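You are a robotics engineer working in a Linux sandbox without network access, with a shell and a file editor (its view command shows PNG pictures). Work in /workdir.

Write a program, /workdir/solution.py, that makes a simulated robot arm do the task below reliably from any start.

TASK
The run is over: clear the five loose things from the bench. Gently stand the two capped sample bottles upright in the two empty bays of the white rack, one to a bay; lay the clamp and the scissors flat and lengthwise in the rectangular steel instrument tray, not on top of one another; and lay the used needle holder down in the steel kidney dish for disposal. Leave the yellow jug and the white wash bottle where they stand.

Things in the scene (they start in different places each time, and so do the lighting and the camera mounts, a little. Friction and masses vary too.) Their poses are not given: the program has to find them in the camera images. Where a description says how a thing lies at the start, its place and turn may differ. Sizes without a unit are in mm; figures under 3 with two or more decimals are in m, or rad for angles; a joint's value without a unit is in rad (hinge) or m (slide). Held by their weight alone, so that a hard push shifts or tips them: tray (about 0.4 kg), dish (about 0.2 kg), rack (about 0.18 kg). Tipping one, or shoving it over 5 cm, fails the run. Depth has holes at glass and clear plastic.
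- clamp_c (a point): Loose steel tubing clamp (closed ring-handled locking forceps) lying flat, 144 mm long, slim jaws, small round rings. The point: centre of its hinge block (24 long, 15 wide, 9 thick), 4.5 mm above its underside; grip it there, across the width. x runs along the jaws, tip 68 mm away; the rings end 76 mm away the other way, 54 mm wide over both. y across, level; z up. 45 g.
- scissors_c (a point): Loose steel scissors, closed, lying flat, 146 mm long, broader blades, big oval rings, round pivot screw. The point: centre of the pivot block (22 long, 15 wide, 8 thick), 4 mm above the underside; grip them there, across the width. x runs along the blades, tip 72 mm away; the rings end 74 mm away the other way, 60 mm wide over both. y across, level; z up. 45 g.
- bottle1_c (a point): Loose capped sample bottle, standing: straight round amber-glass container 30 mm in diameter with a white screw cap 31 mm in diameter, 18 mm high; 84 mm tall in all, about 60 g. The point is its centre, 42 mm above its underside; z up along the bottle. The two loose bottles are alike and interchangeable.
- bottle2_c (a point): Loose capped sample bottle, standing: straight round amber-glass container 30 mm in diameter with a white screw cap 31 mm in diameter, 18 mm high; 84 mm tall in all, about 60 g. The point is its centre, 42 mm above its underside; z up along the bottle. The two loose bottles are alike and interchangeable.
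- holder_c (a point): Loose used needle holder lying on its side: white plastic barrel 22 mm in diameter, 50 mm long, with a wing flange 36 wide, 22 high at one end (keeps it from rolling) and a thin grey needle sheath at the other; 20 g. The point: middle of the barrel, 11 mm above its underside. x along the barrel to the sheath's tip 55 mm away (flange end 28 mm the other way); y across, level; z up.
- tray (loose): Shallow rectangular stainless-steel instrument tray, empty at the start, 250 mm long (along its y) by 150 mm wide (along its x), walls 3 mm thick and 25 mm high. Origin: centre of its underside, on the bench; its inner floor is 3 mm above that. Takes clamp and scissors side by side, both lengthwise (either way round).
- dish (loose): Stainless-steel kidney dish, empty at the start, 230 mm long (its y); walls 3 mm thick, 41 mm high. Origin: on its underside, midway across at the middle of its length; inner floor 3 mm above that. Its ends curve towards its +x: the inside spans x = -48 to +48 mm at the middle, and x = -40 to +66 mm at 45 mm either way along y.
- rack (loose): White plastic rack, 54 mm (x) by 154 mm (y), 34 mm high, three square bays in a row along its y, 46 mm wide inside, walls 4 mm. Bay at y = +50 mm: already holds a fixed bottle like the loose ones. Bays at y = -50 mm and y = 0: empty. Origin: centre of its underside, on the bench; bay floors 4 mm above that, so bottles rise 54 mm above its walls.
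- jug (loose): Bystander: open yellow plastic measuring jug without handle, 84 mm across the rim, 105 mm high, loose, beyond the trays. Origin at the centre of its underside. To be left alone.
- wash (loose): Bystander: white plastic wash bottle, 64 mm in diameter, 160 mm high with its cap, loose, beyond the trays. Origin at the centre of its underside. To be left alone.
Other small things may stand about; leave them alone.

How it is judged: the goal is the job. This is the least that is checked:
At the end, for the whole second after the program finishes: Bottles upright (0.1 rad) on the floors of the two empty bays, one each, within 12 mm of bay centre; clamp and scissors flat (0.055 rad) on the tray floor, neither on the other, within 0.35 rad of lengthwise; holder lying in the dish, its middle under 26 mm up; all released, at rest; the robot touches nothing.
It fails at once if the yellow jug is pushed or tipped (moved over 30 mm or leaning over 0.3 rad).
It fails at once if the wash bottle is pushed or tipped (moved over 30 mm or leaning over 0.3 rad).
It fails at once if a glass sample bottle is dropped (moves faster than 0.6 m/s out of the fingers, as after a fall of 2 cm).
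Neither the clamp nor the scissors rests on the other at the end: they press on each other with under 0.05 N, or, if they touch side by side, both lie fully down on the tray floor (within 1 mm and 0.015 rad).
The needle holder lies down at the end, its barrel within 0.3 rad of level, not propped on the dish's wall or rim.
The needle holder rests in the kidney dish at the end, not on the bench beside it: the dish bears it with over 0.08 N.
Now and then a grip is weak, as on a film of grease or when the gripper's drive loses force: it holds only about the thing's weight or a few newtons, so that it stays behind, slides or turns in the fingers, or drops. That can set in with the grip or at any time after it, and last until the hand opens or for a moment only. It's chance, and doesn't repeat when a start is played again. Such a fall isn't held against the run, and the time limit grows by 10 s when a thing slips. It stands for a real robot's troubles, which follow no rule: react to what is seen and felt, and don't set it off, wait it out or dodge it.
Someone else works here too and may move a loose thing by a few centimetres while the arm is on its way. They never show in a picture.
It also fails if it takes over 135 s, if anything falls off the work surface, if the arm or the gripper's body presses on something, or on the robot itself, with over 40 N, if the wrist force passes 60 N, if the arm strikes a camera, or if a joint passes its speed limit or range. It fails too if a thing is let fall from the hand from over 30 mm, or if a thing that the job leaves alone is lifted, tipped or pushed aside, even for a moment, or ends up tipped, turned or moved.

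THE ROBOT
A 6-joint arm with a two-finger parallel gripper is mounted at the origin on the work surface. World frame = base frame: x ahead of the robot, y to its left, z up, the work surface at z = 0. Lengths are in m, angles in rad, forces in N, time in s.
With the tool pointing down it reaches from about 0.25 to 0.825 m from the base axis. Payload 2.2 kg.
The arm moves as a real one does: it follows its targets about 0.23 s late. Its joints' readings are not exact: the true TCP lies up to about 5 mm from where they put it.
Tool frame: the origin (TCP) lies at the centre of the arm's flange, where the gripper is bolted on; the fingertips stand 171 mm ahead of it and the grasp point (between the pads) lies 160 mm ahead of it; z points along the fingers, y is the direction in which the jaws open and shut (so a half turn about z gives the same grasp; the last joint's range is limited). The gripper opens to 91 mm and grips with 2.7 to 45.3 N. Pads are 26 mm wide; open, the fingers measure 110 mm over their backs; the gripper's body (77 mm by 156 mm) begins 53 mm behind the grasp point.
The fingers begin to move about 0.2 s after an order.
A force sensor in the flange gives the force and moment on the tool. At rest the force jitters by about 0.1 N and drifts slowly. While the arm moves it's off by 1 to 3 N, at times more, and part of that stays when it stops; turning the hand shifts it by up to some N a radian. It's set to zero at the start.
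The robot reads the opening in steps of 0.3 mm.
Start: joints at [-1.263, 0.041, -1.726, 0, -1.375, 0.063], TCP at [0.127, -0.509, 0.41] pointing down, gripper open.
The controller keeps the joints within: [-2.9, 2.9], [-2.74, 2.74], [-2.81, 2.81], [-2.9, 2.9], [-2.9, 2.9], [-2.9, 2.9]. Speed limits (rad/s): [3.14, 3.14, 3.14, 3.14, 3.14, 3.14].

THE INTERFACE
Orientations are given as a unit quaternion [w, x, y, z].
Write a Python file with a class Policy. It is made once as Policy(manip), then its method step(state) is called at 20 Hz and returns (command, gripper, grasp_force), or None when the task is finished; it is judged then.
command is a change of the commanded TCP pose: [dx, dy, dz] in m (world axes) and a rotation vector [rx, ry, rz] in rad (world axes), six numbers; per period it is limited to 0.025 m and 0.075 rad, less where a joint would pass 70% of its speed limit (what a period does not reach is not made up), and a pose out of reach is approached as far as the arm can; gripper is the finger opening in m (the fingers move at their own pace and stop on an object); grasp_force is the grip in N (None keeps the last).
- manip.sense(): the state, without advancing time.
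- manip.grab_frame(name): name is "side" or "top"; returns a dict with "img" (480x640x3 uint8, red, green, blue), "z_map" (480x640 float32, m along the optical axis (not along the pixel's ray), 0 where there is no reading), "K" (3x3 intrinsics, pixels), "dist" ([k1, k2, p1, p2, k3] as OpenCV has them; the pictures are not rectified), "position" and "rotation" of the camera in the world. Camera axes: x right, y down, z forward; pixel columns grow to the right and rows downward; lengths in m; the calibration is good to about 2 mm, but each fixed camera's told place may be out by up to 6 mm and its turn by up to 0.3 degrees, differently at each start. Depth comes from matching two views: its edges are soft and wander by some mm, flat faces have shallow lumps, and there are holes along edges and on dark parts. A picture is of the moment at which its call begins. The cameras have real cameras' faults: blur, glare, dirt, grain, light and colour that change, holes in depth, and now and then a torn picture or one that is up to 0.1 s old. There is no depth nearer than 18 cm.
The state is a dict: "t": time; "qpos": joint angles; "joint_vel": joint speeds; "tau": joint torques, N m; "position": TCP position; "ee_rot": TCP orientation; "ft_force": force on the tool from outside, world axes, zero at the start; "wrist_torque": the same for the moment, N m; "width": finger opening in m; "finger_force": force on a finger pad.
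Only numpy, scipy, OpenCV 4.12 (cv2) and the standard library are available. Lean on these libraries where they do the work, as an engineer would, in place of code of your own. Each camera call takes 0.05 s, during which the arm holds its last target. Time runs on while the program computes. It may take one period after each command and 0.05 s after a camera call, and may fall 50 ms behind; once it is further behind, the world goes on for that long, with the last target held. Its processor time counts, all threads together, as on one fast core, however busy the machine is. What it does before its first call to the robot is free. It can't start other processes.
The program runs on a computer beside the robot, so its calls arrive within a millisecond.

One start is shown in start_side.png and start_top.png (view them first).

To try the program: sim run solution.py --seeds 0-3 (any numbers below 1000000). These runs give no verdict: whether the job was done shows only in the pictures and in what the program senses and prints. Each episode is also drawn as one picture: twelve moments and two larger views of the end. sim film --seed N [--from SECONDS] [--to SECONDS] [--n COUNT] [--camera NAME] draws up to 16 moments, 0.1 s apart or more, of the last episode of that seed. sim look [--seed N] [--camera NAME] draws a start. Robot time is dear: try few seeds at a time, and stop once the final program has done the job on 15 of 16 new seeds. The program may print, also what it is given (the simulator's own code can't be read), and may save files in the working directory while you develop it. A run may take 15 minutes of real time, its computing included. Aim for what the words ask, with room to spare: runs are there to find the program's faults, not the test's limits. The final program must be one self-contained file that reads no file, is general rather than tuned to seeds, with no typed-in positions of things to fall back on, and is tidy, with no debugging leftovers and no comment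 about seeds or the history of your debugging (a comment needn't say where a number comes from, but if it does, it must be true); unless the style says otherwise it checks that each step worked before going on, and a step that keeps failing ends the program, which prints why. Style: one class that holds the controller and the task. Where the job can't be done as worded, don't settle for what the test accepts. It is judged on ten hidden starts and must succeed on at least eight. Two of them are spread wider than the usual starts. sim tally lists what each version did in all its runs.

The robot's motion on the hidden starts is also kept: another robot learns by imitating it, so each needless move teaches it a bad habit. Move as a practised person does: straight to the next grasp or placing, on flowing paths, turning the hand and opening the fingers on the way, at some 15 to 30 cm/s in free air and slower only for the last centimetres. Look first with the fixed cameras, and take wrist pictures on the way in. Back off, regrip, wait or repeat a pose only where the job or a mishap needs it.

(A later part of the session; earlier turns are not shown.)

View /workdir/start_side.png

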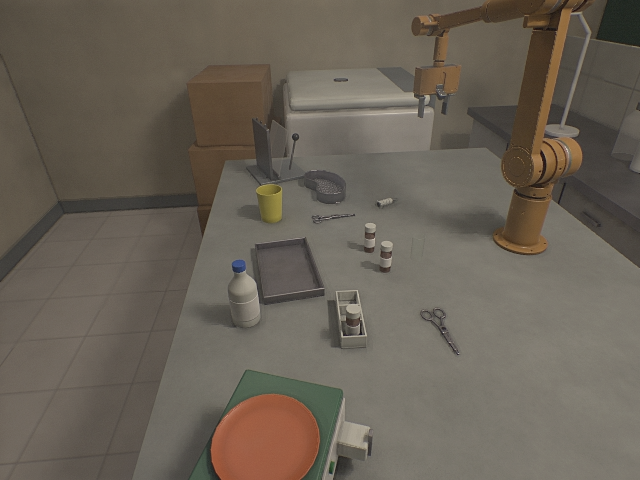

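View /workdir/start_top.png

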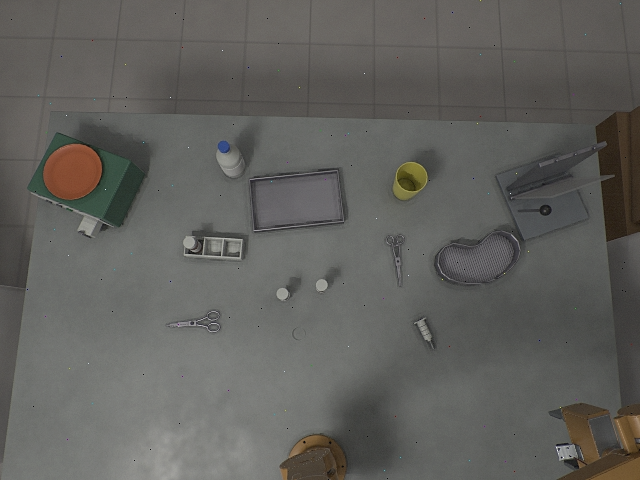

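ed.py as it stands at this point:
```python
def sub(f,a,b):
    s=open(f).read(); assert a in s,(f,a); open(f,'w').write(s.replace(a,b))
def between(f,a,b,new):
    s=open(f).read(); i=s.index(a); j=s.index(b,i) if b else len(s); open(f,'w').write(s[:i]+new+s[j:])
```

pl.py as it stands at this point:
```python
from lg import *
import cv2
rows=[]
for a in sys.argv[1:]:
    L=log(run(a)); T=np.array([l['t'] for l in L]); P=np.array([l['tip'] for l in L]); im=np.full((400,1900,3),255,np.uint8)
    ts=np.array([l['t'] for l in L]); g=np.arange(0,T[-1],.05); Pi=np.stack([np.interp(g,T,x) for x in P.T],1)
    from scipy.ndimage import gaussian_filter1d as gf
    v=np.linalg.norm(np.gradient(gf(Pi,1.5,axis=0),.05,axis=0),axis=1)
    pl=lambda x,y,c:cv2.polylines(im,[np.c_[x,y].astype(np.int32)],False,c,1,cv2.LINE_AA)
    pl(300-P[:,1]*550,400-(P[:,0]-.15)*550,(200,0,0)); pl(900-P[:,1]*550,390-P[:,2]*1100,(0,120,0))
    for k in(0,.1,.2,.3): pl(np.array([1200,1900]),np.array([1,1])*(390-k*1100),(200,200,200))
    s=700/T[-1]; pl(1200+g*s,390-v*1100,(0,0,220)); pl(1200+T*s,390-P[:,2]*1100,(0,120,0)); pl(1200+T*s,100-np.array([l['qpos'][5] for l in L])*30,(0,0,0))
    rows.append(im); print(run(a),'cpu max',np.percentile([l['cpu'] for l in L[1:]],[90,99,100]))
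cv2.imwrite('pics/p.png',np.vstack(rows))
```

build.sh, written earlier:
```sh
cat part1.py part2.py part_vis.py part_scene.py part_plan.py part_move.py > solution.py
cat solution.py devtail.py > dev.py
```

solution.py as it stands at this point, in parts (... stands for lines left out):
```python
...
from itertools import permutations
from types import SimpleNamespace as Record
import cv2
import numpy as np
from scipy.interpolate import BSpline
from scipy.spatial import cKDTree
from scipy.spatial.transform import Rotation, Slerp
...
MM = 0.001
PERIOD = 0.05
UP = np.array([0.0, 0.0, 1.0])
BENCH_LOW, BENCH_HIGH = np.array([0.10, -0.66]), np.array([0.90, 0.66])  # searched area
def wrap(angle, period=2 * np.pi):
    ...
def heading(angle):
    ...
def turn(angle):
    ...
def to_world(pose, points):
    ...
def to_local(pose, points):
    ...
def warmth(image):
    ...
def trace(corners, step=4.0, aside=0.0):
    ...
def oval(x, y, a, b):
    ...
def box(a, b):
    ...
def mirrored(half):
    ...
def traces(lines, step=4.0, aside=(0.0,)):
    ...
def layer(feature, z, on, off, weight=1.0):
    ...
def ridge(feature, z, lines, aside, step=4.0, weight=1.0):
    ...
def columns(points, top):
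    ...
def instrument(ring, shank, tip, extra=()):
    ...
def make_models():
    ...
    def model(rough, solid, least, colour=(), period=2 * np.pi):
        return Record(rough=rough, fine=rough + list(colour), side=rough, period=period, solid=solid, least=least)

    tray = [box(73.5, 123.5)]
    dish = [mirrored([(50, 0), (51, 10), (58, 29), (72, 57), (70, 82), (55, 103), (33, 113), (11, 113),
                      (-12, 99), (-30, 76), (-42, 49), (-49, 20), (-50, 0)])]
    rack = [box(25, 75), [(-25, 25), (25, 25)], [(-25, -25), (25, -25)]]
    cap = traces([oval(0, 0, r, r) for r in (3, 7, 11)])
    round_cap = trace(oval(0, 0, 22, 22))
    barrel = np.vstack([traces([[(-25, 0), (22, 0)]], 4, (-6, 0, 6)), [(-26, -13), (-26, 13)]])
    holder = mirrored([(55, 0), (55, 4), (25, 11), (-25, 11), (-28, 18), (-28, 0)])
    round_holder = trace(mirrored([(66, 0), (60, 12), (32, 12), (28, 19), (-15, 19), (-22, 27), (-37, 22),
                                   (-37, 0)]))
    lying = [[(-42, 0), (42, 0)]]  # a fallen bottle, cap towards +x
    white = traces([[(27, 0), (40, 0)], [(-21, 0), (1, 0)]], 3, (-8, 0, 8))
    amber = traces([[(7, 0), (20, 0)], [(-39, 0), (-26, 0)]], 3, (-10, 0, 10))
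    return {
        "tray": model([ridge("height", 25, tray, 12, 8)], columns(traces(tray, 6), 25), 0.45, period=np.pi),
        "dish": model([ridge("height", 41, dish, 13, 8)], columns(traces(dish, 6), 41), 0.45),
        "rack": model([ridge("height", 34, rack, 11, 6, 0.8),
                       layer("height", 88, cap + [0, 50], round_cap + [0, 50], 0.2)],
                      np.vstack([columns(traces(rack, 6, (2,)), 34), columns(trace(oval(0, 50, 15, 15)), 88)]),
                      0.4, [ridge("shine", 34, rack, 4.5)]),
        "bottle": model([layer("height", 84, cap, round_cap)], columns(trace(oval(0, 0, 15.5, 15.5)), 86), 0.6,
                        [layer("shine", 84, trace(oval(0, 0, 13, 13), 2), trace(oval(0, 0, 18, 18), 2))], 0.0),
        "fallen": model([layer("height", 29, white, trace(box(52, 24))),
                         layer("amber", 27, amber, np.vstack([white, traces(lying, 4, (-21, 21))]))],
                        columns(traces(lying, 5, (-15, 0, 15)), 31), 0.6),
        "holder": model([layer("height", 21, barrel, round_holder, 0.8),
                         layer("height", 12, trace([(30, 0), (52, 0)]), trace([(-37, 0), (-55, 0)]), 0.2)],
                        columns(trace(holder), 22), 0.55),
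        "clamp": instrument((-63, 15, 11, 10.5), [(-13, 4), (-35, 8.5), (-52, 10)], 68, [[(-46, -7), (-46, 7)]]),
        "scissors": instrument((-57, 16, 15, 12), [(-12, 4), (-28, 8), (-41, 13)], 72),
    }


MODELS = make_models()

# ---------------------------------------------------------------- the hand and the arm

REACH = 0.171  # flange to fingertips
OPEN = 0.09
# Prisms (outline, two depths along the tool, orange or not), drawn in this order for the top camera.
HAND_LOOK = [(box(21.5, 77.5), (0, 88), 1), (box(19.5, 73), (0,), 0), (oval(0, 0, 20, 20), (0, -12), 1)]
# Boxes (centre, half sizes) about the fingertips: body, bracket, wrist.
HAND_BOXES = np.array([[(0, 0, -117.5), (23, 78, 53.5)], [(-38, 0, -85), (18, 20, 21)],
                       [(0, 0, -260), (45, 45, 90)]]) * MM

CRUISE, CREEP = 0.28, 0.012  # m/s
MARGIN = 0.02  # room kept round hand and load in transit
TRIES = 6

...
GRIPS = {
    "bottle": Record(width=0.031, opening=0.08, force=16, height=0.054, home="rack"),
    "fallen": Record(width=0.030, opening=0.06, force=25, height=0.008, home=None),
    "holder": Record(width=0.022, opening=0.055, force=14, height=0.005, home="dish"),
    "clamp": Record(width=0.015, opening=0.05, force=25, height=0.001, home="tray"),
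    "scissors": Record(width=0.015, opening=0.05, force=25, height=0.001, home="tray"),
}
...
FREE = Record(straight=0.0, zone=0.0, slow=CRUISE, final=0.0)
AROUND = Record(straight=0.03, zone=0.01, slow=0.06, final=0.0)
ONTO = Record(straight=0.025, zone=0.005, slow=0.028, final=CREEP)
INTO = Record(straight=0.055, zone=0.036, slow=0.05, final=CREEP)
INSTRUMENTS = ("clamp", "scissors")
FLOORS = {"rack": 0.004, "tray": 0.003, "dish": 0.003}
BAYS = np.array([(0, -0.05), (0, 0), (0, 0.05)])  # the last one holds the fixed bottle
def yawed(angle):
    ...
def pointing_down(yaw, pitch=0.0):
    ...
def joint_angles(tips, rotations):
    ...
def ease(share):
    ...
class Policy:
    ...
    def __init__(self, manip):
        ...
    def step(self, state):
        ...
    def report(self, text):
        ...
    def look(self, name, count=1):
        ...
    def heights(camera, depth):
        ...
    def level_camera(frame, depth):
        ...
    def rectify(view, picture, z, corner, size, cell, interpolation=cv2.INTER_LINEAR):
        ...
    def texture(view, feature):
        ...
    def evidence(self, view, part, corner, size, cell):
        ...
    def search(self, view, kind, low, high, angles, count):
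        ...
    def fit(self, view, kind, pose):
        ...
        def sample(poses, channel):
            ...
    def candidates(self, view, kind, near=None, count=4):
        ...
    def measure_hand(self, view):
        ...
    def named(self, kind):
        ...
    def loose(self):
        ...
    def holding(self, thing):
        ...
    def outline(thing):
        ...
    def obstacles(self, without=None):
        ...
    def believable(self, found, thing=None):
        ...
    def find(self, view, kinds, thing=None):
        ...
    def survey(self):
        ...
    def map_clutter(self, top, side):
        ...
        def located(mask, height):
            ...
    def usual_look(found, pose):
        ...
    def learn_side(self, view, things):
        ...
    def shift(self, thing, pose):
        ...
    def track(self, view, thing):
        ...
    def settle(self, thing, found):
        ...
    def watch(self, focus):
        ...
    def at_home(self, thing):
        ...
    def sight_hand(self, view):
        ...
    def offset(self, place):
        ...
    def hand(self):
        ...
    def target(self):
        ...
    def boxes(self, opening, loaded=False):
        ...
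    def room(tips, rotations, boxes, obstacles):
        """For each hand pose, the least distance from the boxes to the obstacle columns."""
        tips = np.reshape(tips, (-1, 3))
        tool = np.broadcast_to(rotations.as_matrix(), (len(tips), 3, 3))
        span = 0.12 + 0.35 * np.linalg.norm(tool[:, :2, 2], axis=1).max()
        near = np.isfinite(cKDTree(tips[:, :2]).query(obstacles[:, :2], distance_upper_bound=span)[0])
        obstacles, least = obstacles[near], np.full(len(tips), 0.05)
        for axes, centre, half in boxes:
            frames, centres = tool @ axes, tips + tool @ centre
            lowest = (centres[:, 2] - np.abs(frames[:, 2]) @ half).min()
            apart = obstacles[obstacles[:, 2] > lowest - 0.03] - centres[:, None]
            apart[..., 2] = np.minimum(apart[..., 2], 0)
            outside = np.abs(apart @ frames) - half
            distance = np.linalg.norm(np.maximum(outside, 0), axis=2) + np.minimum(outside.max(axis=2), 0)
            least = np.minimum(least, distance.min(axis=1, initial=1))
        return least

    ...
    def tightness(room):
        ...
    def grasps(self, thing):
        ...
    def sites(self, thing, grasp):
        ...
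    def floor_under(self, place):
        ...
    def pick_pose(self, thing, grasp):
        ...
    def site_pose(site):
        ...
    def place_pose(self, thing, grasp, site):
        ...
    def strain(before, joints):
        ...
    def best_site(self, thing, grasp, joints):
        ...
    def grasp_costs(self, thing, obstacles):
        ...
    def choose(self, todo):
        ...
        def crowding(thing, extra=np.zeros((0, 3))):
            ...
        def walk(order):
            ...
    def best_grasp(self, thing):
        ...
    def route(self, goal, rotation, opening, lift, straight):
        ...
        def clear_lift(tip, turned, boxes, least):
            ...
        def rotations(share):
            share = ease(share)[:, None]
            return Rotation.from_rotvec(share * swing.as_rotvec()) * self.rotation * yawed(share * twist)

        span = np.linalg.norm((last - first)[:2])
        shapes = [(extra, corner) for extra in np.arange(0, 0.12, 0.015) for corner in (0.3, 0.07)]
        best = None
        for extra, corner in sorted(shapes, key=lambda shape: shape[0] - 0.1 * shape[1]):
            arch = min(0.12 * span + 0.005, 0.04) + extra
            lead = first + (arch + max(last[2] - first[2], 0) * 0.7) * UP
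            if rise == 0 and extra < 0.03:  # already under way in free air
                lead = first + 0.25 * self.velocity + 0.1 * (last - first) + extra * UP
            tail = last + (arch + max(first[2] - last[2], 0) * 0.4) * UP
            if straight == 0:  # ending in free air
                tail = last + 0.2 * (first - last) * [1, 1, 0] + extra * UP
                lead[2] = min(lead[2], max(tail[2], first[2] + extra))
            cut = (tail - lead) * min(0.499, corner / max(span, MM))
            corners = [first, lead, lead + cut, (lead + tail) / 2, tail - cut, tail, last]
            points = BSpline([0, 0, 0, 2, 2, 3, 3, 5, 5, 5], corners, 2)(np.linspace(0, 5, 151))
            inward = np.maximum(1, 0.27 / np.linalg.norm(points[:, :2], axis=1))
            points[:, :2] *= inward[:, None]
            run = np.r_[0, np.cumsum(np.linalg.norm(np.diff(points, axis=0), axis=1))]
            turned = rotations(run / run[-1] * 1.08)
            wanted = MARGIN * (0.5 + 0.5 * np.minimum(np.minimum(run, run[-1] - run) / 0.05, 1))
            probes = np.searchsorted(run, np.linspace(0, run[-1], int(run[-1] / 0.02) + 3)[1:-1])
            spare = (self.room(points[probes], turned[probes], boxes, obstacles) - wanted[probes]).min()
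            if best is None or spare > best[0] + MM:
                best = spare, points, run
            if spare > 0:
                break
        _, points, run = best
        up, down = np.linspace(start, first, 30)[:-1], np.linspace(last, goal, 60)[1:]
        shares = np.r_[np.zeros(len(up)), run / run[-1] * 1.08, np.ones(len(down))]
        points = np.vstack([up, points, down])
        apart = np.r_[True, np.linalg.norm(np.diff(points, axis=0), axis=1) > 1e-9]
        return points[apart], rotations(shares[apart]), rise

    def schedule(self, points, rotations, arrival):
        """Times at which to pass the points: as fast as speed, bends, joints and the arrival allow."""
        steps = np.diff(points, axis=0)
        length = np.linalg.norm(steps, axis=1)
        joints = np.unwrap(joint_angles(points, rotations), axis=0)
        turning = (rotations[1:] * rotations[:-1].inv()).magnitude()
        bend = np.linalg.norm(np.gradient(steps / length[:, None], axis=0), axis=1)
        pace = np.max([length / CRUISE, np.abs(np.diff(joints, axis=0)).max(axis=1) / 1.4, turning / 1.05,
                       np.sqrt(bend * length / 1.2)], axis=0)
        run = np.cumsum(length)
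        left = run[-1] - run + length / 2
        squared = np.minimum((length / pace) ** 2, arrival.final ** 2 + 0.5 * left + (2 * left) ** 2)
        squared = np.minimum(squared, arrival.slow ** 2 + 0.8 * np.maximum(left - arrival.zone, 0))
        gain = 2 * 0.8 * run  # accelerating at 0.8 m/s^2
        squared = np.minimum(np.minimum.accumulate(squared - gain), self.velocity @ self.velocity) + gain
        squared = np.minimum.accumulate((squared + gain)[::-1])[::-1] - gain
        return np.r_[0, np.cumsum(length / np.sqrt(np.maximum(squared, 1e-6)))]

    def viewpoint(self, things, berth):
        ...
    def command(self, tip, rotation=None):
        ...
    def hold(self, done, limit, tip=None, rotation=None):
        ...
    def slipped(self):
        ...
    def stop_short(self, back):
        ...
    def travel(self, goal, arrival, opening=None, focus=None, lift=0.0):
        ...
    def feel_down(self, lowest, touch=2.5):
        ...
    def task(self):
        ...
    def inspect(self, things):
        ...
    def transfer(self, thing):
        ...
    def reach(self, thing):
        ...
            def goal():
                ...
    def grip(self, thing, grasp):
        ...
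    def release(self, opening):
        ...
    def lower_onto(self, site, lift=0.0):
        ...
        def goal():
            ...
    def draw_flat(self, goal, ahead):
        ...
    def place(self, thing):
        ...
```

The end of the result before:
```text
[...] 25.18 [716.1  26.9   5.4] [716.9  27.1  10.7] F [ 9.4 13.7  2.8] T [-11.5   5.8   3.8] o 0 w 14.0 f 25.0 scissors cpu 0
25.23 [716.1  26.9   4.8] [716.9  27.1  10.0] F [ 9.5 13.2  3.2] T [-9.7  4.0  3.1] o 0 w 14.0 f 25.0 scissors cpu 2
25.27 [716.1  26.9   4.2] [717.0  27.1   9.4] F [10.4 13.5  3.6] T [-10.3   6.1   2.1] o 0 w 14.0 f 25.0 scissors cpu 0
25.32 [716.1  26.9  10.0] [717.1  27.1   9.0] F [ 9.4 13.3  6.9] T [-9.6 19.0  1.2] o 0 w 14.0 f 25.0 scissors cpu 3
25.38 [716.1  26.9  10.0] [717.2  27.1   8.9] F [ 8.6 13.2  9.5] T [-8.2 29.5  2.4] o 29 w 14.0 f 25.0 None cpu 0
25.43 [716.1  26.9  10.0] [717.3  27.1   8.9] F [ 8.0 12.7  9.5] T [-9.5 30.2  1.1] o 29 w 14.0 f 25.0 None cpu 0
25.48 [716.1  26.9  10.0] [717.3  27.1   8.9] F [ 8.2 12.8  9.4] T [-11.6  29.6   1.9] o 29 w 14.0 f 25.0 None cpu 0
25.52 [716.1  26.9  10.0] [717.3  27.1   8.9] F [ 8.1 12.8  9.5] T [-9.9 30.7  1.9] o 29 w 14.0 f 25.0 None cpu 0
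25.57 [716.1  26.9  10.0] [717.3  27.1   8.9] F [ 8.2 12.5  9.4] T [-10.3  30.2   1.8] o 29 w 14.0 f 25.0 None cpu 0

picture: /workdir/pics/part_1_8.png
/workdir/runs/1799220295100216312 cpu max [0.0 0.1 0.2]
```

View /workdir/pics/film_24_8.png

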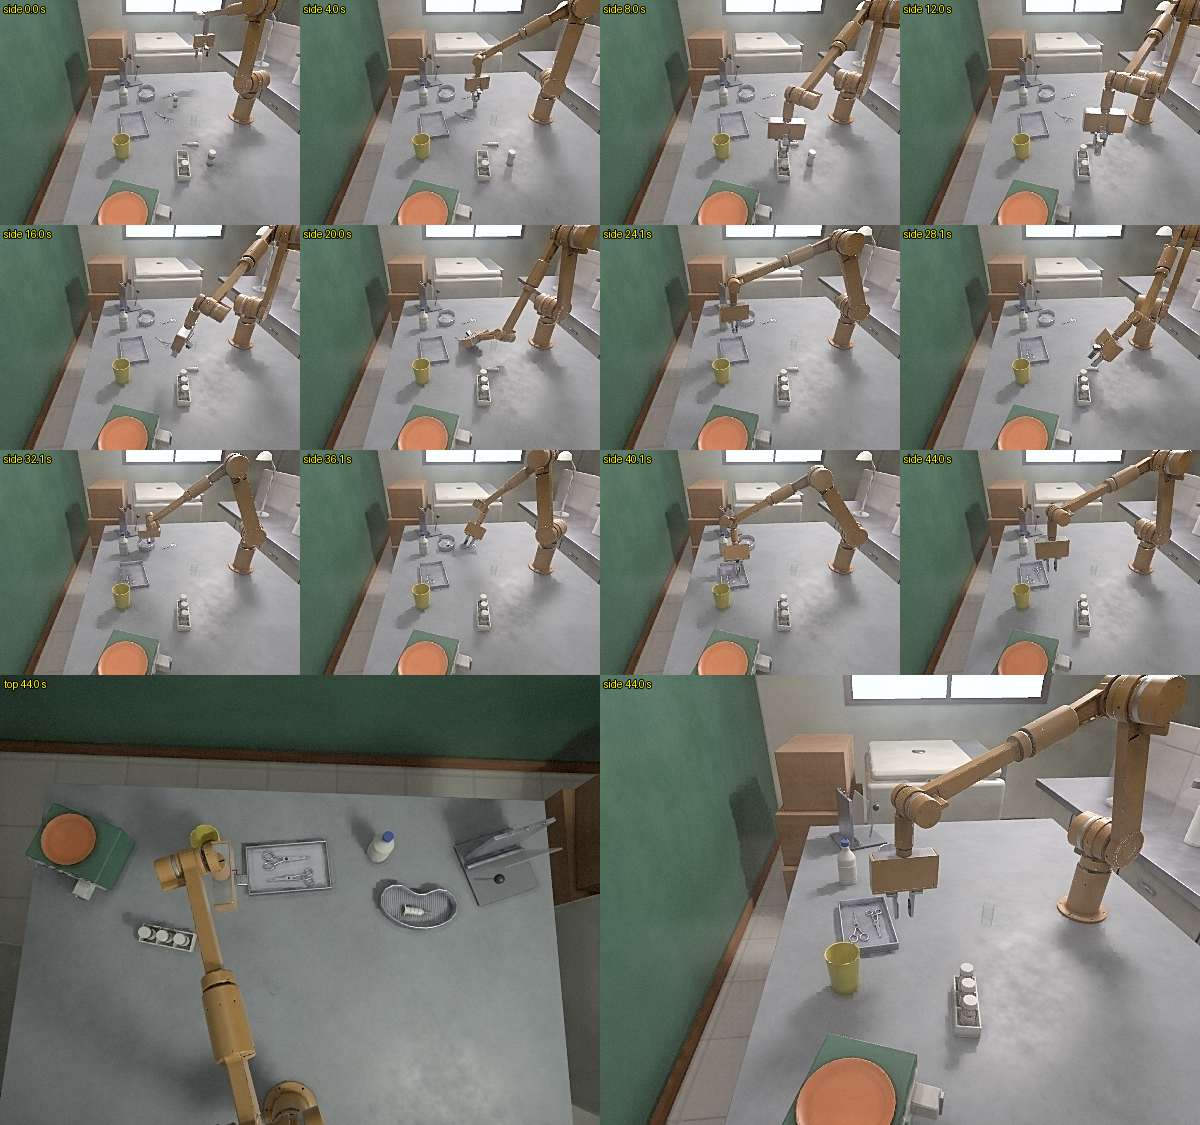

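```bash
cd /workdir; python3 - <<'E'
from ed import *
f='part_plan.py'
sub(f,"(np.linspace(0, 5, 151))","(np.linspace(0, 5, 301))")
sub(f,"            turned = rotations(run / run[-1] * 1.08)\n","")
sub(f,"self.room(points[probes], turned[probes], boxes, obstacles)","self.room(points[probes], rotations(run[probes] / run[-1]), boxes, obstacles)")
sub(f,"share = ease(share)[:, None]","share = ease(1.08 * share)[:, None]")
sub(f,"            spare = (self.room(points[probes], rotations(run[probes] / run[-1]), boxes, obstacles) - wanted[probes]).min()\n","            room = self.room(points[probes], rotations(run[probes] / run[-1]), boxes, obstacles)\n            spare = (room - wanted[probes]).min()\n")
between(f,"        up, down = np.linspace","    def schedule",'''        points, marks = np.vstack([start, points, goal]), np.r_[-rise, run, run[-1] + last[2] - goal[2]]
        even = np.linspace(marks[0], marks[-1], int(np.ptp(marks) / 0.002) + 3)
        return np.column_stack([np.interp(even, marks, axis) for axis in points.T]), rotations(even / run[-1]), rise

''')
sub('part2.py',"# Boxes (centre, half sizes) about the fingertips: body, bracket, wrist.","# Boxes (centre, half sizes) about the fingertips: body, bracket, last link, wrist.")
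sub('part2.py',"[(0, 0, -260), (45, 45, 90)]]","[(0, 0, -210), (30, 30, 40)], [(0, 0, -300), (100, 100, 100)]]")
sub(f,"span = 0.12 + 0.35","span = 0.16 + 0.4")
E
sh build.sh; sed -n '130,$p' solution.py; awk 'length>120' solution.py
```

```bash
cd /workdir; sleep 2; (time sim run dev.py --seeds 9-12) 2>&1 | grep -v 'feel True\|grip .* w '; python3 pl.py -4 -3 -2 -1
```

```text
        "tray": model([ridge("height", 25, tray, 12, 8)], columns(traces(tray, 6), 25), 0.45, period=np.pi),
        "dish": model([ridge("height", 41, dish, 13, 8)], columns(traces(dish, 6), 41), 0.45),
        "rack": model([ridge("height", 34, rack, 11, 6, 0.8),
                       layer("height", 88, cap + [0, 50], round_cap + [0, 50], 0.2)],
                      np.vstack([columns(traces(rack, 6, (2,)), 34), columns(trace(oval(0, 50, 15, 15)), 88)]),
                      0.4, [ridge("shine", 34, rack, 4.5)]),
        "bottle": model([layer("height", 84, cap, round_cap)], columns(trace(oval(0, 0, 15.5, 15.5)), 86), 0.6,
                        [layer("shine", 84, trace(oval(0, 0, 13, 13), 2), trace(oval(0, 0, 18, 18), 2))], 0.0),
        "fallen": model([layer("height", 29, white, trace(box(52, 24))),
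                         layer("amber", 27, amber, np.vstack([white, traces(lying, 4, (-21, 21))]))],
                        columns(traces(lying, 5, (-15, 0, 15)), 31), 0.6),
        "holder": model([layer("height", 21, barrel, round_holder, 0.8),
                         layer("height", 12, trace([(30, 0), (52, 0)]), trace([(-37, 0), (-55, 0)]), 0.2)],
                        columns(trace(holder), 22), 0.55),
        "clamp": instrument((-63, 15, 11, 10.5), [(-13, 4), (-35, 8.5), (-52, 10)], 68, [[(-46, -7), (-46, 7)]]),
        "scissors": instrument((-57, 16, 15, 12), [(-12, 4), (-28, 8), (-41, 13)], 72),
    }


MODELS = make_models()

# ---------------------------------------------------------------- the hand and the arm

REACH = 0.171  # flange to fingertips
OPEN = 0.09
# Prisms (outline, two depths along the tool, orange or not), drawn in this order for the top camera.
HAND_LOOK = [(box(21.5, 77.5), (0, 88), 1), (box(19.5, 73), (0,), 0), (oval(0, 0, 20, 20), (0, -12), 1)]
# Boxes (centre, half sizes) about the fingertips: body, bracket, last link, wrist.
HAND_BOXES = np.array([[(0, 0, -117.5), (23, 78, 53.5)], [(-38, 0, -85), (18, 20, 21)],
                       [(0, 0, -210), (30, 30, 40)], [(0, 0, -300), (100, 100, 100)]]) * MM

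CRUISE, CREEP = 0.28, 0.012  # m/s
MARGIN = 0.02  # room kept round hand and load in transit
TRIES = 6

# Per kind: width between the pads, opening on approach, grip force, fingertip height, where it belongs.
GRIPS = {
    "bottle": Record(width=0.031, opening=0.08, force=16, height=0.054, home="rack"),
    "fallen": Record(width=0.030, opening=0.06, force=25, height=0.008, home=None),
    "holder": Record(width=0.022, opening=0.055, force=14, height=0.005, home="dish"),
    "clamp": Record(width=0.015, opening=0.05, force=25, height=0.001, home="tray"),
    "scissors": Record(width=0.015, opening=0.05, force=25, height=0.001, home="tray"),
}
# How a move ends: straight down for at least `straight`, at most `slow` within the last `zone`, at speed `final`.
FREE = Record(straight=0.0, zone=0.0, slow=CRUISE, final=0.0)
AROUND = Record(straight=0.03, zone=0.01, slow=0.06, final=0.0)
ONTO = Record(straight=0.025, zone=0.005, slow=0.028, final=CREEP)
INTO = Record(straight=0.055, zone=0.036, slow=0.05, final=CREEP)
INSTRUMENTS = ("clamp", "scissors")
FLOORS = {"rack": 0.004, "tray": 0.003, "dish": 0.003}
BAYS = np.array([(0, -0.05), (0, 0), (0, 0.05)])  # the last one holds the fixed bottle


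def yawed(angle):
    return Rotation.from_rotvec(angle * UP)


def pointing_down(yaw, pitch=0.0):
    return Rotation.from_euler("ZYX", [yaw, pitch, np.pi])


def joint_angles(tips, rotations):
    """Approximate inverse kinematics (elbow up), good enough to respect ranges and speeds."""
    upper, fore, shoulder, aside = 0.3915, 0.5179, 0.2488, 0.033
    tool = rotations.as_matrix().reshape(-1, 3, 3)
    x, y, z = (np.reshape(tips, (-1, 3)) - (REACH + 0.1293) * tool[:, :, 2] - shoulder * UP).T
    out = np.sqrt(np.maximum(x * x + y * y - aside ** 2, 1e-4))
    base = np.arctan2(y, x) + np.arctan2(aside, out)
    elbow = np.arccos(np.clip((out ** 2 + z ** 2 - upper ** 2 - fore ** 2) / (2 * upper * fore), -1, 1))
    lean = np.arctan2(out, z) - np.arctan2(fore * np.sin(elbow), upper + fore * np.cos(elbow))
    wrist = Rotation.from_euler("ZY", np.c_[base, lean + elbow]).as_matrix().transpose(0, 2, 1) @ tool
    return np.c_[base, lean, -elbow, np.arctan2(wrist[:, 1, 2], wrist[:, 0, 2]),
                 -np.arccos(np.clip(wrist[:, 2, 2], -1, 1)), np.arctan2(-wrist[:, 2, 1], wrist[:, 2, 0])]


def ease(share):
    """From 0 to 1 at a steady rate, with a soft start and finish."""
    share = np.clip(share, 0, 1)
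    return (share - 0.1 + 2.5 * (np.maximum(0.2 - share, 0) ** 2 - np.maximum(share - 0.8, 0) ** 2)) / 0.8


class Policy:
    """The task is a generator that yields one command per period."""

    def __init__(self, manip):
        self.manip = manip
        self.cameras = {}
        self.things = []
        self.clutter = np.zeros((0, 3))  # columns (x, y, top) of everything that is to be left alone
        self.sightings = []  # of the hand: (place, shift, weight matrix)
        self.bench_level = 0.0  # height at which the arm reports the fingertips on the bench
        self.load = None  # the thing in the hand and its grasp
        self.opening, self.force = OPEN, 15.0
        self.velocity = np.zeros(3)
        self.side_shift = None
        self.resting_force = 0.0
        self.program = None

    def step(self, state):
        self.state = state
        if self.program is None:
            self.flange, self.rotation = np.array(state["position"]), self.hand()[1]
            self.sent_at = state["t"] - PERIOD
            self.program = self.task()
        return next(self.program, None)

    def report(self, text):
        print(f"{self.state['t']:6.1f} s  {text}")

    # ------------------------------------------------------------ cameras

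    def look(self, name, count=1):
        """A picture (the median of `count`) with the height above the bench of every pixel."""
        state = self.manip.sense()
        frames = [self.manip.grab_frame(name) for _ in range(count)]
        image, depth = frames[0]["img"], frames[0]["z_map"]
        if count == 3:
            image, depth = (np.maximum(np.minimum(a, b), np.minimum(np.maximum(a, b), c))
                            for a, b, c in ([f[key] for f in frames] for key in ("img", "z_map")))
        if name not in self.cameras:
            self.cameras[name] = self.level_camera(frames[0], depth)
        camera = self.cameras[name]
        return Record(name=name, camera=camera, state=state, image=image, depth=depth,
                      height=self.heights(camera, depth), maps={})

    @staticmethod
    def heights(camera, depth):
        """Height of each pixel; small holes (edges, glare) get the mean of what is round them."""
        known = (depth > 0).astype(np.float32)
        height = known * (depth * camera.rays[..., 2] + np.float32(camera.place[2]))
        filled = np.where(depth > 0, height, np.float32("nan"))
        for size in (3, 7, 13):
            share = cv2.blur(known, (size, size))
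            np.divide(cv2.blur(height, (size, size)), share, out=filled, where=np.isnan(filled) & (share > 0.1))
        return filled

    @staticmethod
    def level_camera(frame, depth):
        """The camera's told pose, corrected so that the bench it sees is the plane z = 0."""
        pixels = np.mgrid[:depth.shape[0], :depth.shape[1]][::-1].reshape(2, -1).T.astype(np.float32)
        rays = cv2.undistortPoints(pixels[:, None], frame["K"], frame["dist"]).reshape(*depth.shape, 2)
        rays = np.dstack([rays, np.ones_like(depth)])
        rotation, place = Rotation.from_quat(np.roll(frame["rotation"], -1)), np.array(frame["position"])
        points = rotation.apply((rays * depth[..., None])[::4, ::4].reshape(-1, 3)) + place
        points = points[np.all((points[:, :2] > BENCH_LOW) & (points[:, :2] < BENCH_HIGH), axis=1)]
        terms, plane = np.c_[points[:, :2] - place[:2], np.ones(len(points))], np.zeros(3)
        for band in (0.02, 0.008, 0.005):
            near = np.abs(points[:, 2] - terms @ plane) < band
            plane = np.linalg.lstsq(terms[near], points[near, 2], rcond=None)[0]
        rotation = (Rotation.from_rotvec([-plane[1], plane[0], 0]) * rotation).as_matrix()
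        return Record(K=frame["K"], dist=frame["dist"], rotation=rotation, place=place - plane[2] * UP,
                      rays=(rays @ rotation.T).astype(np.float32))

    @staticmethod
    def rectify(view, picture, z, corner, size, cell, interpolation=cv2.INTER_LINEAR):
        """Resample a picture onto the level plane at height z; columns run along x, rows along y."""
        camera = view.camera
        plane = camera.rotation.T @ np.c_[[cell, 0, 0], [0, cell, 0], np.r_[corner, z] - camera.place]
        maps = cv2.initUndistortRectifyMap(camera.K, camera.dist, np.linalg.inv(plane), np.eye(3),
                                           (int(size[0]), int(size[1])), cv2.CV_32FC1)
        return cv2.remap(picture, *maps, interpolation, borderMode=cv2.BORDER_REPLICATE)

    @staticmethod
    def texture(view, feature):
        """Fine contrast scaled by its local strength: signed ("shine") or as a magnitude ("detail")."""
        if not view.maps:
            grey = cv2.cvtColor(view.image, cv2.COLOR_RGB2GRAY)
            ring = np.array([[1, 1, 1], [1, 0, 1], [1, 1, 1]], np.uint8)
            grey = np.clip(grey, cv2.erode(grey, ring), cv2.dilate(grey, ring)).astype(np.float32)  # hot pixels
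            fine = grey - cv2.GaussianBlur(grey, (0, 0), 1.8)
            grain = 1.5 + 2.5 * float(np.median(np.abs(fine[::7, ::7])))
            view.maps["shine"] = np.clip(fine / np.sqrt(cv2.blur(fine * fine, (9, 9)) + grain ** 2), -1.2, 1.2)
            detail = cv2.blur(np.abs(fine), (3, 3))
            view.maps["detail"] = np.minimum(detail / np.maximum(0.8 * cv2.blur(detail, (15, 15)), grain), 2) - 1
        return view.maps[feature]

    def evidence(self, view, part, corner, size, cell):
        """Map of a layer's feature (-1 to 1) and of where the layer can be seen at all."""
        height = self.rectify(view, view.height, part.z, corner, size, cell)
        seen = height < part.z + 0.012
        if part.feature == "height":
            band = min(0.3 * part.z, 0.012)
            value = np.clip((height - part.z) / band + 1.7, -1, 1)
        elif part.feature == "amber":
            value = warmth(self.rectify(view, view.image, part.z, corner, size, cell))
            value = np.clip((value - np.median(value[::3, ::3]) - 0.14) / 0.1, -1, 1)
        else:
            value = self.rectify(view, self.texture(view, part.feature), part.z, corner, size, cell)
        return np.where(seen, value, 0).astype(np.float32), seen.astype(np.float32)

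    # ------------------------------------------------------------ matching models

    def search(self, view, kind, low, high, angles, count):
        """The best few rough poses of a model whose origin lies between two corners."""
        cell, parts = 0.004, MODELS[kind].rough
        pad = int(max(np.linalg.norm(p.points, axis=1).max() for p in parts) / cell) + 2
        size = np.ceil((high - low) / cell).astype(int) + 2 * pad + 1
        maps = [cv2.blur(self.evidence(view, p, low - pad * cell, size, cell)[0], (2, 2), anchor=(0, 0))
                for p in parts]
        scores = np.zeros((len(angles), size[1] - 2 * pad, size[0] - 2 * pad), np.float32)
        for score, angle in zip(scores, angles):
            for part, values in zip(parts, maps):
                index = np.floor(part.points @ turn(angle).T / cell).astype(int) + pad
                kernel = np.zeros((2 * pad + 1, 2 * pad + 1), np.float32)
                np.add.at(kernel, (index[:, 1], index[:, 0]), part.weights)
                score += cv2.matchTemplate(values, kernel, cv2.TM_CCORR)
        best, poses = scores.max(axis=0), []
        for _ in range(count):
            column, row = cv2.minMaxLoc(best)[3]
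            poses.append(np.r_[low + cell * np.array([column, row]), angles[scores[:, row, column].argmax()]])
            cv2.circle(best, (column, row), 6, -1.0, -1)
        return poses

    def fit(self, view, kind, pose):
        """Polish a pose by pattern search; gives it with its score, the score before and the share in sight."""
        model, cell = MODELS[kind], 0.0015
        parts = model.fine if view.name == "top" else model.side
        outline = to_world(pose, np.vstack([p.points for p in parts]))
        corner = outline.min(axis=0) - 0.018
        size = np.ceil((np.ptp(outline, axis=0) + 0.036) / cell)
        maps = [self.evidence(view, p, corner, size, cell) for p in parts]
        total = sum(np.abs(p.weights).sum() for p in parts)

        def sample(poses, channel):
            cos, sin = np.cos(poses[:, 2:]), np.sin(poses[:, 2:])
            for part, pair in zip(parts, maps):
                x, y = part.points.T
                u = (poses[:, :1] - corner[0] + cos * x - sin * y) / cell
                v = (poses[:, 1:2] - corner[1] + sin * x + cos * y) / cell
                yield cv2.remap(pair[channel], u.astype(np.float32), v.astype(np.float32), cv2.INTER_LINEAR), part

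        lever = np.linalg.norm(parts[0].points, axis=1).max()
        before = sum(values @ part.weights for values, part in sample(pose[None], 0))[0] / total
        for step, reach in ((2.5, 2), (1.5, 1), (1, 1), (1, 1), (0.5, 1)):
            turns = reach if model.period else 0
            pattern = np.mgrid[-reach:reach + 1, -reach:reach + 1, -turns:turns + 1].reshape(3, -1).T
            poses = pose + pattern[np.argsort(np.abs(pattern).sum(axis=1))] * [1, 1, 1 / lever] * step * MM
            scores = sum(values @ part.weights for values, part in sample(poses, 0)) / total
            pose = poses[scores.argmax()]
        seen = sum(values @ np.abs(part.weights) for values, part in sample(pose[None], 1))[0] / total
        return Record(kind=kind, pose=pose, score=scores.max(), seen=seen, before=before)

    def candidates(self, view, kind, near=None, count=4):
        """Fits of a model, best first: all over the bench, or within a hand's breadth of a pose."""
        period = MODELS[kind].period
        low, high, angles = BENCH_LOW, BENCH_HIGH, np.arange(0, period or 0.1, np.pi / 24)
        if near is not None:
            low, high = near[:2] - 0.07, near[:2] + 0.07
            angles = near[2] + (np.arange(-5, 6) * np.pi / 24 if period else np.zeros(1))
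        fits = [self.fit(view, kind, pose) for pose in self.search(view, kind, low, high, angles, count)]
        return sorted(fits, key=lambda f: -f.score)

    def measure_hand(self, view):
        """Where the top camera sees the hand's orange body, relative to where the arm puts it.

        Gives the shift and how sharply it is determined in each direction, or None.
        """
        flange, camera = view.state["position"], view.camera
        rotation = Rotation.from_quat(np.roll(view.state["ee_rot"], -1))
        cell, half, play = MM, 140, 20
        corner, size = flange[:2] - half * cell, (2 * half + 1,) * 2
< truncated lines 262-753 >
...self.rotation.apply(UP) - self.flange
        move *= min(1, 0.0248 / max(np.linalg.norm(move), 1e-9))
        self.flange = self.flange + move
        self.velocity += 0.6 * ((self.target() - before) / (idle * PERIOD) - self.velocity)
        self.sent_at = self.state["t"]
        return np.r_[move, spin], self.opening, self.force

    def hold(self, done, limit, tip=None, rotation=None):
        """Stay put, or at a pose close by, until `done()` or for `limit` seconds."""
        end = self.state["t"] + limit
        while not done() and self.state["t"] < end:
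            yield self.command(self.target() if tip is None else tip, rotation)

    def slipped(self):
        return self.load is not None and self.state["width"] < 0.5 * GRIPS[self.load.thing.kind].width

    def stop_short(self, back):
        """Take the target back to the height at which the hand is, and `back` above that."""
        tip = np.r_[self.target()[:2], self.hand()[0][2] + back]
        yield from self.hold(lambda: abs(self.target()[2] - tip[2]) < 1e-5, 0.2, tip)
        self.velocity = np.zeros(3)

    def travel(self, goal, arrival, opening=None, focus=None, lift=0.0):
        """Follow an arch to `goal()`, watching the bench on the way and following small corrections.

        Ends "there", or early: "moved" (any thing), "lost" (the focus), "weak" or "slipped" (the grip), "blocked".
        """
        opening = self.opening if opening is None else opening
        planned, planned_rotation = goal()
        widest = max(opening, self.state["width"])
        points, rotations, rise = self.route(planned, planned_rotation, widest, lift, arrival.straight)
        times = self.schedule(points, rotations, arrival)
        turned, base = Slerp(times, rotations), self.target() - points[0]

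        # Pictures come thick and fast until it is too late to change course, and sparsely before that.
        away = np.linalg.norm(points - planned, axis=1) > 0.04
        last_look = min(times[away].max(initial=0) + 0.2, times[-1] - 0.1)
        looks = last_look - np.array([0, 0.25, 0.5, 0.8, 1.2, 1.8, 2.6] if focus else [0, 0.8])
        looks, hidden = [t for t in looks if t > 0.2], False

        moves = sum(t.moves for t in self.things)
        correction, forces, clock, behind = np.zeros(4), [], 0.0, 0.0
        while clock < times[-1]:
            if looks and clock >= looks[-1]:
                looks.pop()
                aiming = arrival is INTO and len(looks) < 2  # the hand's own place matters most now
                if hidden and focus.side and not aiming:
                    self.track(self.look("side"), focus)
                else:
                    hidden = not self.watch(focus)
                self.state, behind = self.manip.sense(), behind + PERIOD
            if self.slipped():
                return "slipped"
            if lift and clock < 0.3 and self.state["finger_force"] < 0.4 * self.force:
                return "weak"
            if (focus and focus.lost) or sum(t.moves for t in self.things) > moves:
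                if np.linalg.norm(self.target() - planned) < 0.08:
                    yield from self.stop_short(0.0)
                return "lost" if focus and focus.lost else "moved"
            forces.append(self.state["ft_force"][2])
            self.resting_force = np.median(forces[-9:-2] or forces)
            if len(forces) > 6 and self.velocity[2] < 0 and forces[-1] - self.resting_force > 7:
                yield from self.stop_short(0.003)
                return "blocked"
            catch_up = min(behind, PERIOD / 3)
            clock, behind = min(clock + PERIOD + catch_up, times[-1]), behind - catch_up
            tip = np.array([np.interp(clock, times, axis) for axis in points.T])
            if tip[2] >= points[0, 2] + rise - MM or clock > 0.5 * times[-1]:
                self.opening = opening
                now, now_rotation = goal()
                wanted = np.r_[now + self.offset(now) - planned - base,
                               (now_rotation * planned_rotation.inv()).as_rotvec()[2]]
                limit = np.array([0.002, 0.002, 0.002, 0.02])
                correction += np.clip(0.3 * (wanted - correction), -limit, limit)
            yield self.command(tip + base + correction[:3], yawed(correction[3]) * turned(clock))
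        return "there"

    def feel_down(self, lowest, touch=2.5):
        """Creep down until something pushes back or the fingertips reach `lowest`; True on contact."""
        forces = [self.resting_force] * 3
        while self.hand()[0][2] > lowest + self.bench_level and not self.slipped():
            force = self.state["ft_force"][2]
            if force - np.median(forces[-8:]) > touch:
                return True
            forces.append(force)
            tip = self.target()
            if tip[2] < lowest + self.bench_level - 0.008:
                break
            yield self.command(tip - CREEP * PERIOD * UP)
        return False

    # ------------------------------------------------------------ the task

    def task(self):
        if not self.survey():
            return
        while True:
            todo = [t for t in self.loose() if not self.at_home(t) and t.tries < TRIES]
            unsure = [t for t in self.things if (t.lost or not t.checked) and t.tries < TRIES]
            lost = [t for t in unsure if t.lost and (t.kind in FLOORS or not self.at_home(t))]
            if lost or (unsure and not todo):
                yield from self.inspect(lost or unsure)
            elif todo and all(t.tries < TRIES for t in self.things if t.kind in FLOORS):
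                yield from self.transfer(self.choose(todo))
            else:
                break
        yield from self.hold(lambda: np.abs(self.state["joint_vel"]).max() < 0.05, 1.0)
        failed = [t.kind for t in self.things if t.lost or (t.kind in GRIPS and not self.at_home(t))]
        self.report(f"giving up after {TRIES} tries on: {', '.join(failed)}" if failed else "all five things are put away")

    def inspect(self, things):
        """Move out of the top camera's way and find these things again."""
        tip = self.viewpoint(things, max(0.08 + 0.04 * t.tries if t.lost else 0.02 for t in things))
        x_axis = self.rotation.apply([1, 0, 0])
        swept = np.arctan2(tip[1], tip[0]) - self.state["qpos"][0]
        yaw = np.arctan2(x_axis[1], x_axis[0]) + (swept if abs(self.state["qpos"][5] + swept) > 2.6 else 0)
        while (yield from self.travel(lambda: (tip, pointing_down(yaw)), FREE)) == "moved":
            pass
        things = [t for t in things if t.lost or not t.checked]
        if not things:
            return
        yield from self.hold(lambda: np.linalg.norm(self.hand()[0] - self.target()) < 0.01, 0.5)
        view = self.look("top", 3)
        self.sight_hand(view)
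        for thing in things:
            kinds = ("bottle", "fallen") if thing.kind in ("bottle", "fallen") else (thing.kind,)
            thing.lost, thing.checked = True, False
            self.track(view, thing)
            if thing.lost:
                found = self.find(view, kinds[:1], thing) or self.find(view, kinds[1:], thing)
                if found is None:
                    thing.tries += 1
                    self.report(f"cannot see the {thing.kind}")
                    continue
                self.settle(thing, found)
        self.learn_side(self.look("side"), things)

    def transfer(self, thing):
        """Pick a thing and place it; after a mishap it is marked for another look."""
        grasp = yield from self.reach(thing)
        while grasp is not None and (yield from self.grip(thing, grasp)):
            resting = self.target(), self.rotation
            if (yield from self.place(thing)) != "weak":
                return
            self.report(f"the grip on the {thing.kind} went weak: gripping afresh")
            yield from self.hold(lambda: False, 0.4, *resting)
            yield from self.release(GRIPS[thing.kind].width + 0.01)
            thing.tries += 1
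        thing.lost = True

    def reach(self, thing):
        """Bring the open fingers round a thing. Gives the grasp, or None."""
        flat, outcome = thing.kind in INSTRUMENTS, "moved"
        while outcome == "moved":
            grasp, opening = self.best_grasp(thing)

            def goal():
                tip, rotation = self.pick_pose(thing, grasp)
                return tip + 0.004 * flat * UP, rotation

            outcome = yield from self.travel(goal, ONTO if flat else AROUND, opening, thing)
        thing.tries += 1
        if outcome == "there" and flat:  # too thin for the arm's own idea of height: feel for the bench
            corner = 0.013 * abs(grasp.rotation.apply([1, 0, 0])[2])  # of a leaning fingertip
            touched = yield from self.feel_down(corner - 0.008)
            level = self.hand()[0][2] - corner - self.floor_under(thing.pose)
            yield from self.stop_short(0.0028)
            if touched and level < 0.0065:
                self.bench_level = level
            else:
                outcome = "blocked" if touched else "no bench felt"
        if outcome != "there":
            self.report(f"reaching for the {thing.kind}: {outcome}")
            return None
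        return grasp

    def grip(self, thing, grasp):
        """Close the fingers. True if the right width is firmly between them."""
        grip, opening = GRIPS[thing.kind], self.opening
        yield from self.hold(lambda: np.linalg.norm(self.hand()[0] - self.target()) < 0.008, 0.5)
        while True:
            self.opening, self.force, widths = 0.0, grip.force, []
            while len(widths) < 9 or widths[-3] - widths[-1] > MM:
                yield self.command(self.target())
                widths.append(self.state["width"])
                if len(widths) == 3:
                    self.sight_hand(self.look("top"))
                if self.state["finger_force"] > 0.8 * grip.force and widths[-1] < grip.width + 0.002:
                    break
            fits = -0.004 < self.state["width"] - grip.width < 0.007
            if fits and self.state["finger_force"] > 0.5 * grip.force:
                break
            self.report(f"no firm grip on the {thing.kind}: {self.state['width'] / MM:.0f} mm, "
                        f"{self.state['finger_force']:.0f} N")
            yield from self.release(grip.width + 0.01 if fits else opening)
            thing.tries += fits
            if not fits or thing.tries > TRIES:
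                return False

        # The pads centre the thing between them; along them it stays where it was.
        tip = self.pick_pose(thing, grasp)[0]
        miss = yawed(-thing.pose[2]).apply(self.hand()[0] - self.offset(tip) - tip)
        along = grasp.rotation.apply([1, 0, 0]) * [1, 1, 0]
        held = Record(tip=grasp.tip + along * (along @ miss) / (along @ along) + miss[2] * UP, rotation=grasp.rotation)
        self.load = Record(thing=thing, grasp=held)
        return True

    def release(self, opening):
        wide_enough = min(self.state["width"] + 0.004, opening - MM)
        self.opening, self.load = opening, None
        yield from self.hold(lambda: self.state["width"] > wide_enough, 1.0)

    def lower_onto(self, site, lift=0.0):
        """Carry the load to a site and let it down until it rests. Gives the outcome, as `travel` does."""
        thing, grasp = self.load.thing, self.load.grasp

        def goal():
            tip, rotation = self.place_pose(thing, grasp, site)
            return tip + 0.005 * UP, rotation

        outcome = yield from self.travel(goal, INTO if thing.kind == "bottle" else ONTO, None, site[0], lift)
        level = self.place_pose(thing, grasp, site)[0][2]
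        if outcome == "blocked" and self.hand()[0][2] - self.bench_level - level < 0.02:
            return "there"  # it hangs lower in the fingers than it was gripped
        if outcome == "blocked" and thing.kind not in ("bottle", "fallen"):
            outcome = yield from self.draw_flat(goal()[0], heading(self.site_pose(site)[2]))
        if outcome == "there":
            yield from self.feel_down(level - 0.012)
            yield from self.stop_short(0.001)
        return "slipped" if self.slipped() else outcome

    def draw_flat(self, goal, ahead):
        """The load has turned in the fingers and touched with one end: ease the grip and draw it flat."""
        self.report(f"the {self.load.thing.kind} touched early: drawing it flat")
        start, end, self.force = self.target(), goal + self.offset(goal), 5.0
        for share in np.linspace(0, 1, int(abs(start[2] - end[2]) / (0.02 * PERIOD)) + 10):
            if share > 0.3 and self.state["ft_force"][2] - self.resting_force > 12:
                yield from self.stop_short(0.003)
                return "blocked"
            swerve = np.r_[ahead, 0] * 0.04 * np.sin(np.pi * share ** 0.6)
            yield self.command(start + (end - start) * share - swerve)
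        return "there"

    def place(self, thing):
        """Put the load where it belongs, or failing that back where it came from."""
        grip, grasp = GRIPS[thing.kind], self.load.grasp
        for attempt in range(TRIES):
            site = self.best_site(thing, grasp, np.array(self.state["qpos"]))[0]
            first_lift = attempt == 0 and thing.kind == "bottle" and thing.tries < TRIES
            outcome = yield from self.lower_onto(site, 0.035 * first_lift)
            if outcome == "weak":
                return outcome
            if outcome in ("there", "slipped"):
                break
            if outcome != "moved":
                self.report(f"placing the {thing.kind}: {outcome}")
                if site[0] is None:
                    continue
                before, site[0].checked = site[0].pose, False
                yield from self.inspect([site[0]])
                if site[0].lost or np.linalg.norm(site[0].pose[:2] - before[:2]) < 0.004 and outcome == "blocked":
                    break
        while outcome not in ("there", "slipped") and thing.tries < TRIES:
            site = (None, thing.pose)
            outcome = yield from self.lower_onto(site)
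            thing.tries += outcome == "blocked"
        thing.checked, thing.side = False, None
        if outcome == "slipped":
            self.report(f"the {thing.kind} slipped out")
            thing.pose, thing.lost = np.r_[self.hand()[0][:2], thing.pose[2]], True
            self.opening, self.load = grip.opening, None
            return outcome
        thing.pose = self.site_pose(site)
        if thing.kind == "fallen":
            thing.kind = "bottle"
        yield from self.release(grip.width + 0.014)
        return outcome
        filled = cv2.morphologyEx(((side.depth == 0) | (side.height > 0.045)).astype(np.uint8), cv2.MORPH_OPEN, np.ones((3, 3)))
        self.report(f"giving up after {TRIES} tries on: {', '.join(failed)}" if failed else "all five things are put away")
```

```text
seed 9: ran (38.35 s, 0.6 s of it while the program computed)
  peaks (forces smoothed over 0.04 s; joint_speed as a share of its limit): {'wrist_N': 16.08, 'joint_speed': 0.31}; upsets: ['clamp was moved 22 mm at 4.9 s']
  printed:
       6.0 s  the clamp has moved by [-19. -11.] mm
      37.0 s  all five things are put away
    /workdir/runs/1799220613915539294
        bottle [ 1.6 -1.6] -0.08
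        bottle [  1.1 -51.7] -0.08
        holder [  5.3 -10. ] 1.59
        scissors [ 33.3 -34.8] -1.54
        clamp [-28.   -4.3] -1.57
seed 10: ran (38.53 s, 0.28 s of it while the program computed)
  peaks (forces smoothed over 0.04 s; joint_speed as a share of its limit): {'wrist_N': 17.64, 'joint_speed': 0.32}
  printed:
      37.2 s  all five things are put away
    /workdir/runs/1799220614109314414
        bottle [ -0.6 -49.1] -0.27
        bottle [-0.5 -0.1] 0.12
        holder [  3.8 -14.2] 1.50
        scissors [-30.9   2.9] 1.58
        clamp [28.6 -1.2] -1.59
seed 11: ran (38.05 s, 0.3 s of it while the program computed)
  peaks (forces smoothed over 0.04 s; joint_speed as a share of its limit): {'wrist_N': 18.61, 'joint_speed': 0.45}
  printed:
      36.8 s  all five things are put away
    /workdir/runs/1799220613981404982
        bottle [-1.5 -1. ] -0.01
        bottle [  0. -49.] -0.01
        holder [-1.  -8.8] 1.47
        clamp [27.4  0.5] -1.58
        scissors [-31.9  -0.9] 1.59
seed 12: ran (36.81 s, 0.21 s of it while the program computed)
  peaks (forces smoothed over 0.04 s; joint_speed as a share of its limit): {'wrist_N': 16.26, 'joint_speed': 0.3}
  printed:
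      35.5 s  all five things are put away
    /workdir/runs/1799220613812886384
        bottle [ -0. -51.] -0.02
        bottle [-1.5  0. ] -0.02
        holder [ 2.2 16.4] -1.56
        scissors [28.1  3.3] -1.52
        clamp [-31.  -27.1] -1.51
seed 9 drawn, picture: /workdir/pics/film_28_9.png
seed 10 drawn, picture: /workdir/pics/film_28_10.png
seed 11 drawn, picture: /workdir/pics/film_28_11.png
seed 12 drawn, picture: /workdir/pics/film_28_12.png
4 run

real	3m43.525s
user	0m0.067s
sys	0m0.027s
/workdir/runs/1799220613812886384 cpu max [0.0 0.1 0.1]
/workdir/runs/1799220613915539294 cpu max [0.0 0.1 0.2]
/workdir/runs/1799220613981404982 cpu max [0.0 0.1 0.1]
/workdir/runs/1799220614109314414 cpu max [0.0 0.1 0.1]
```

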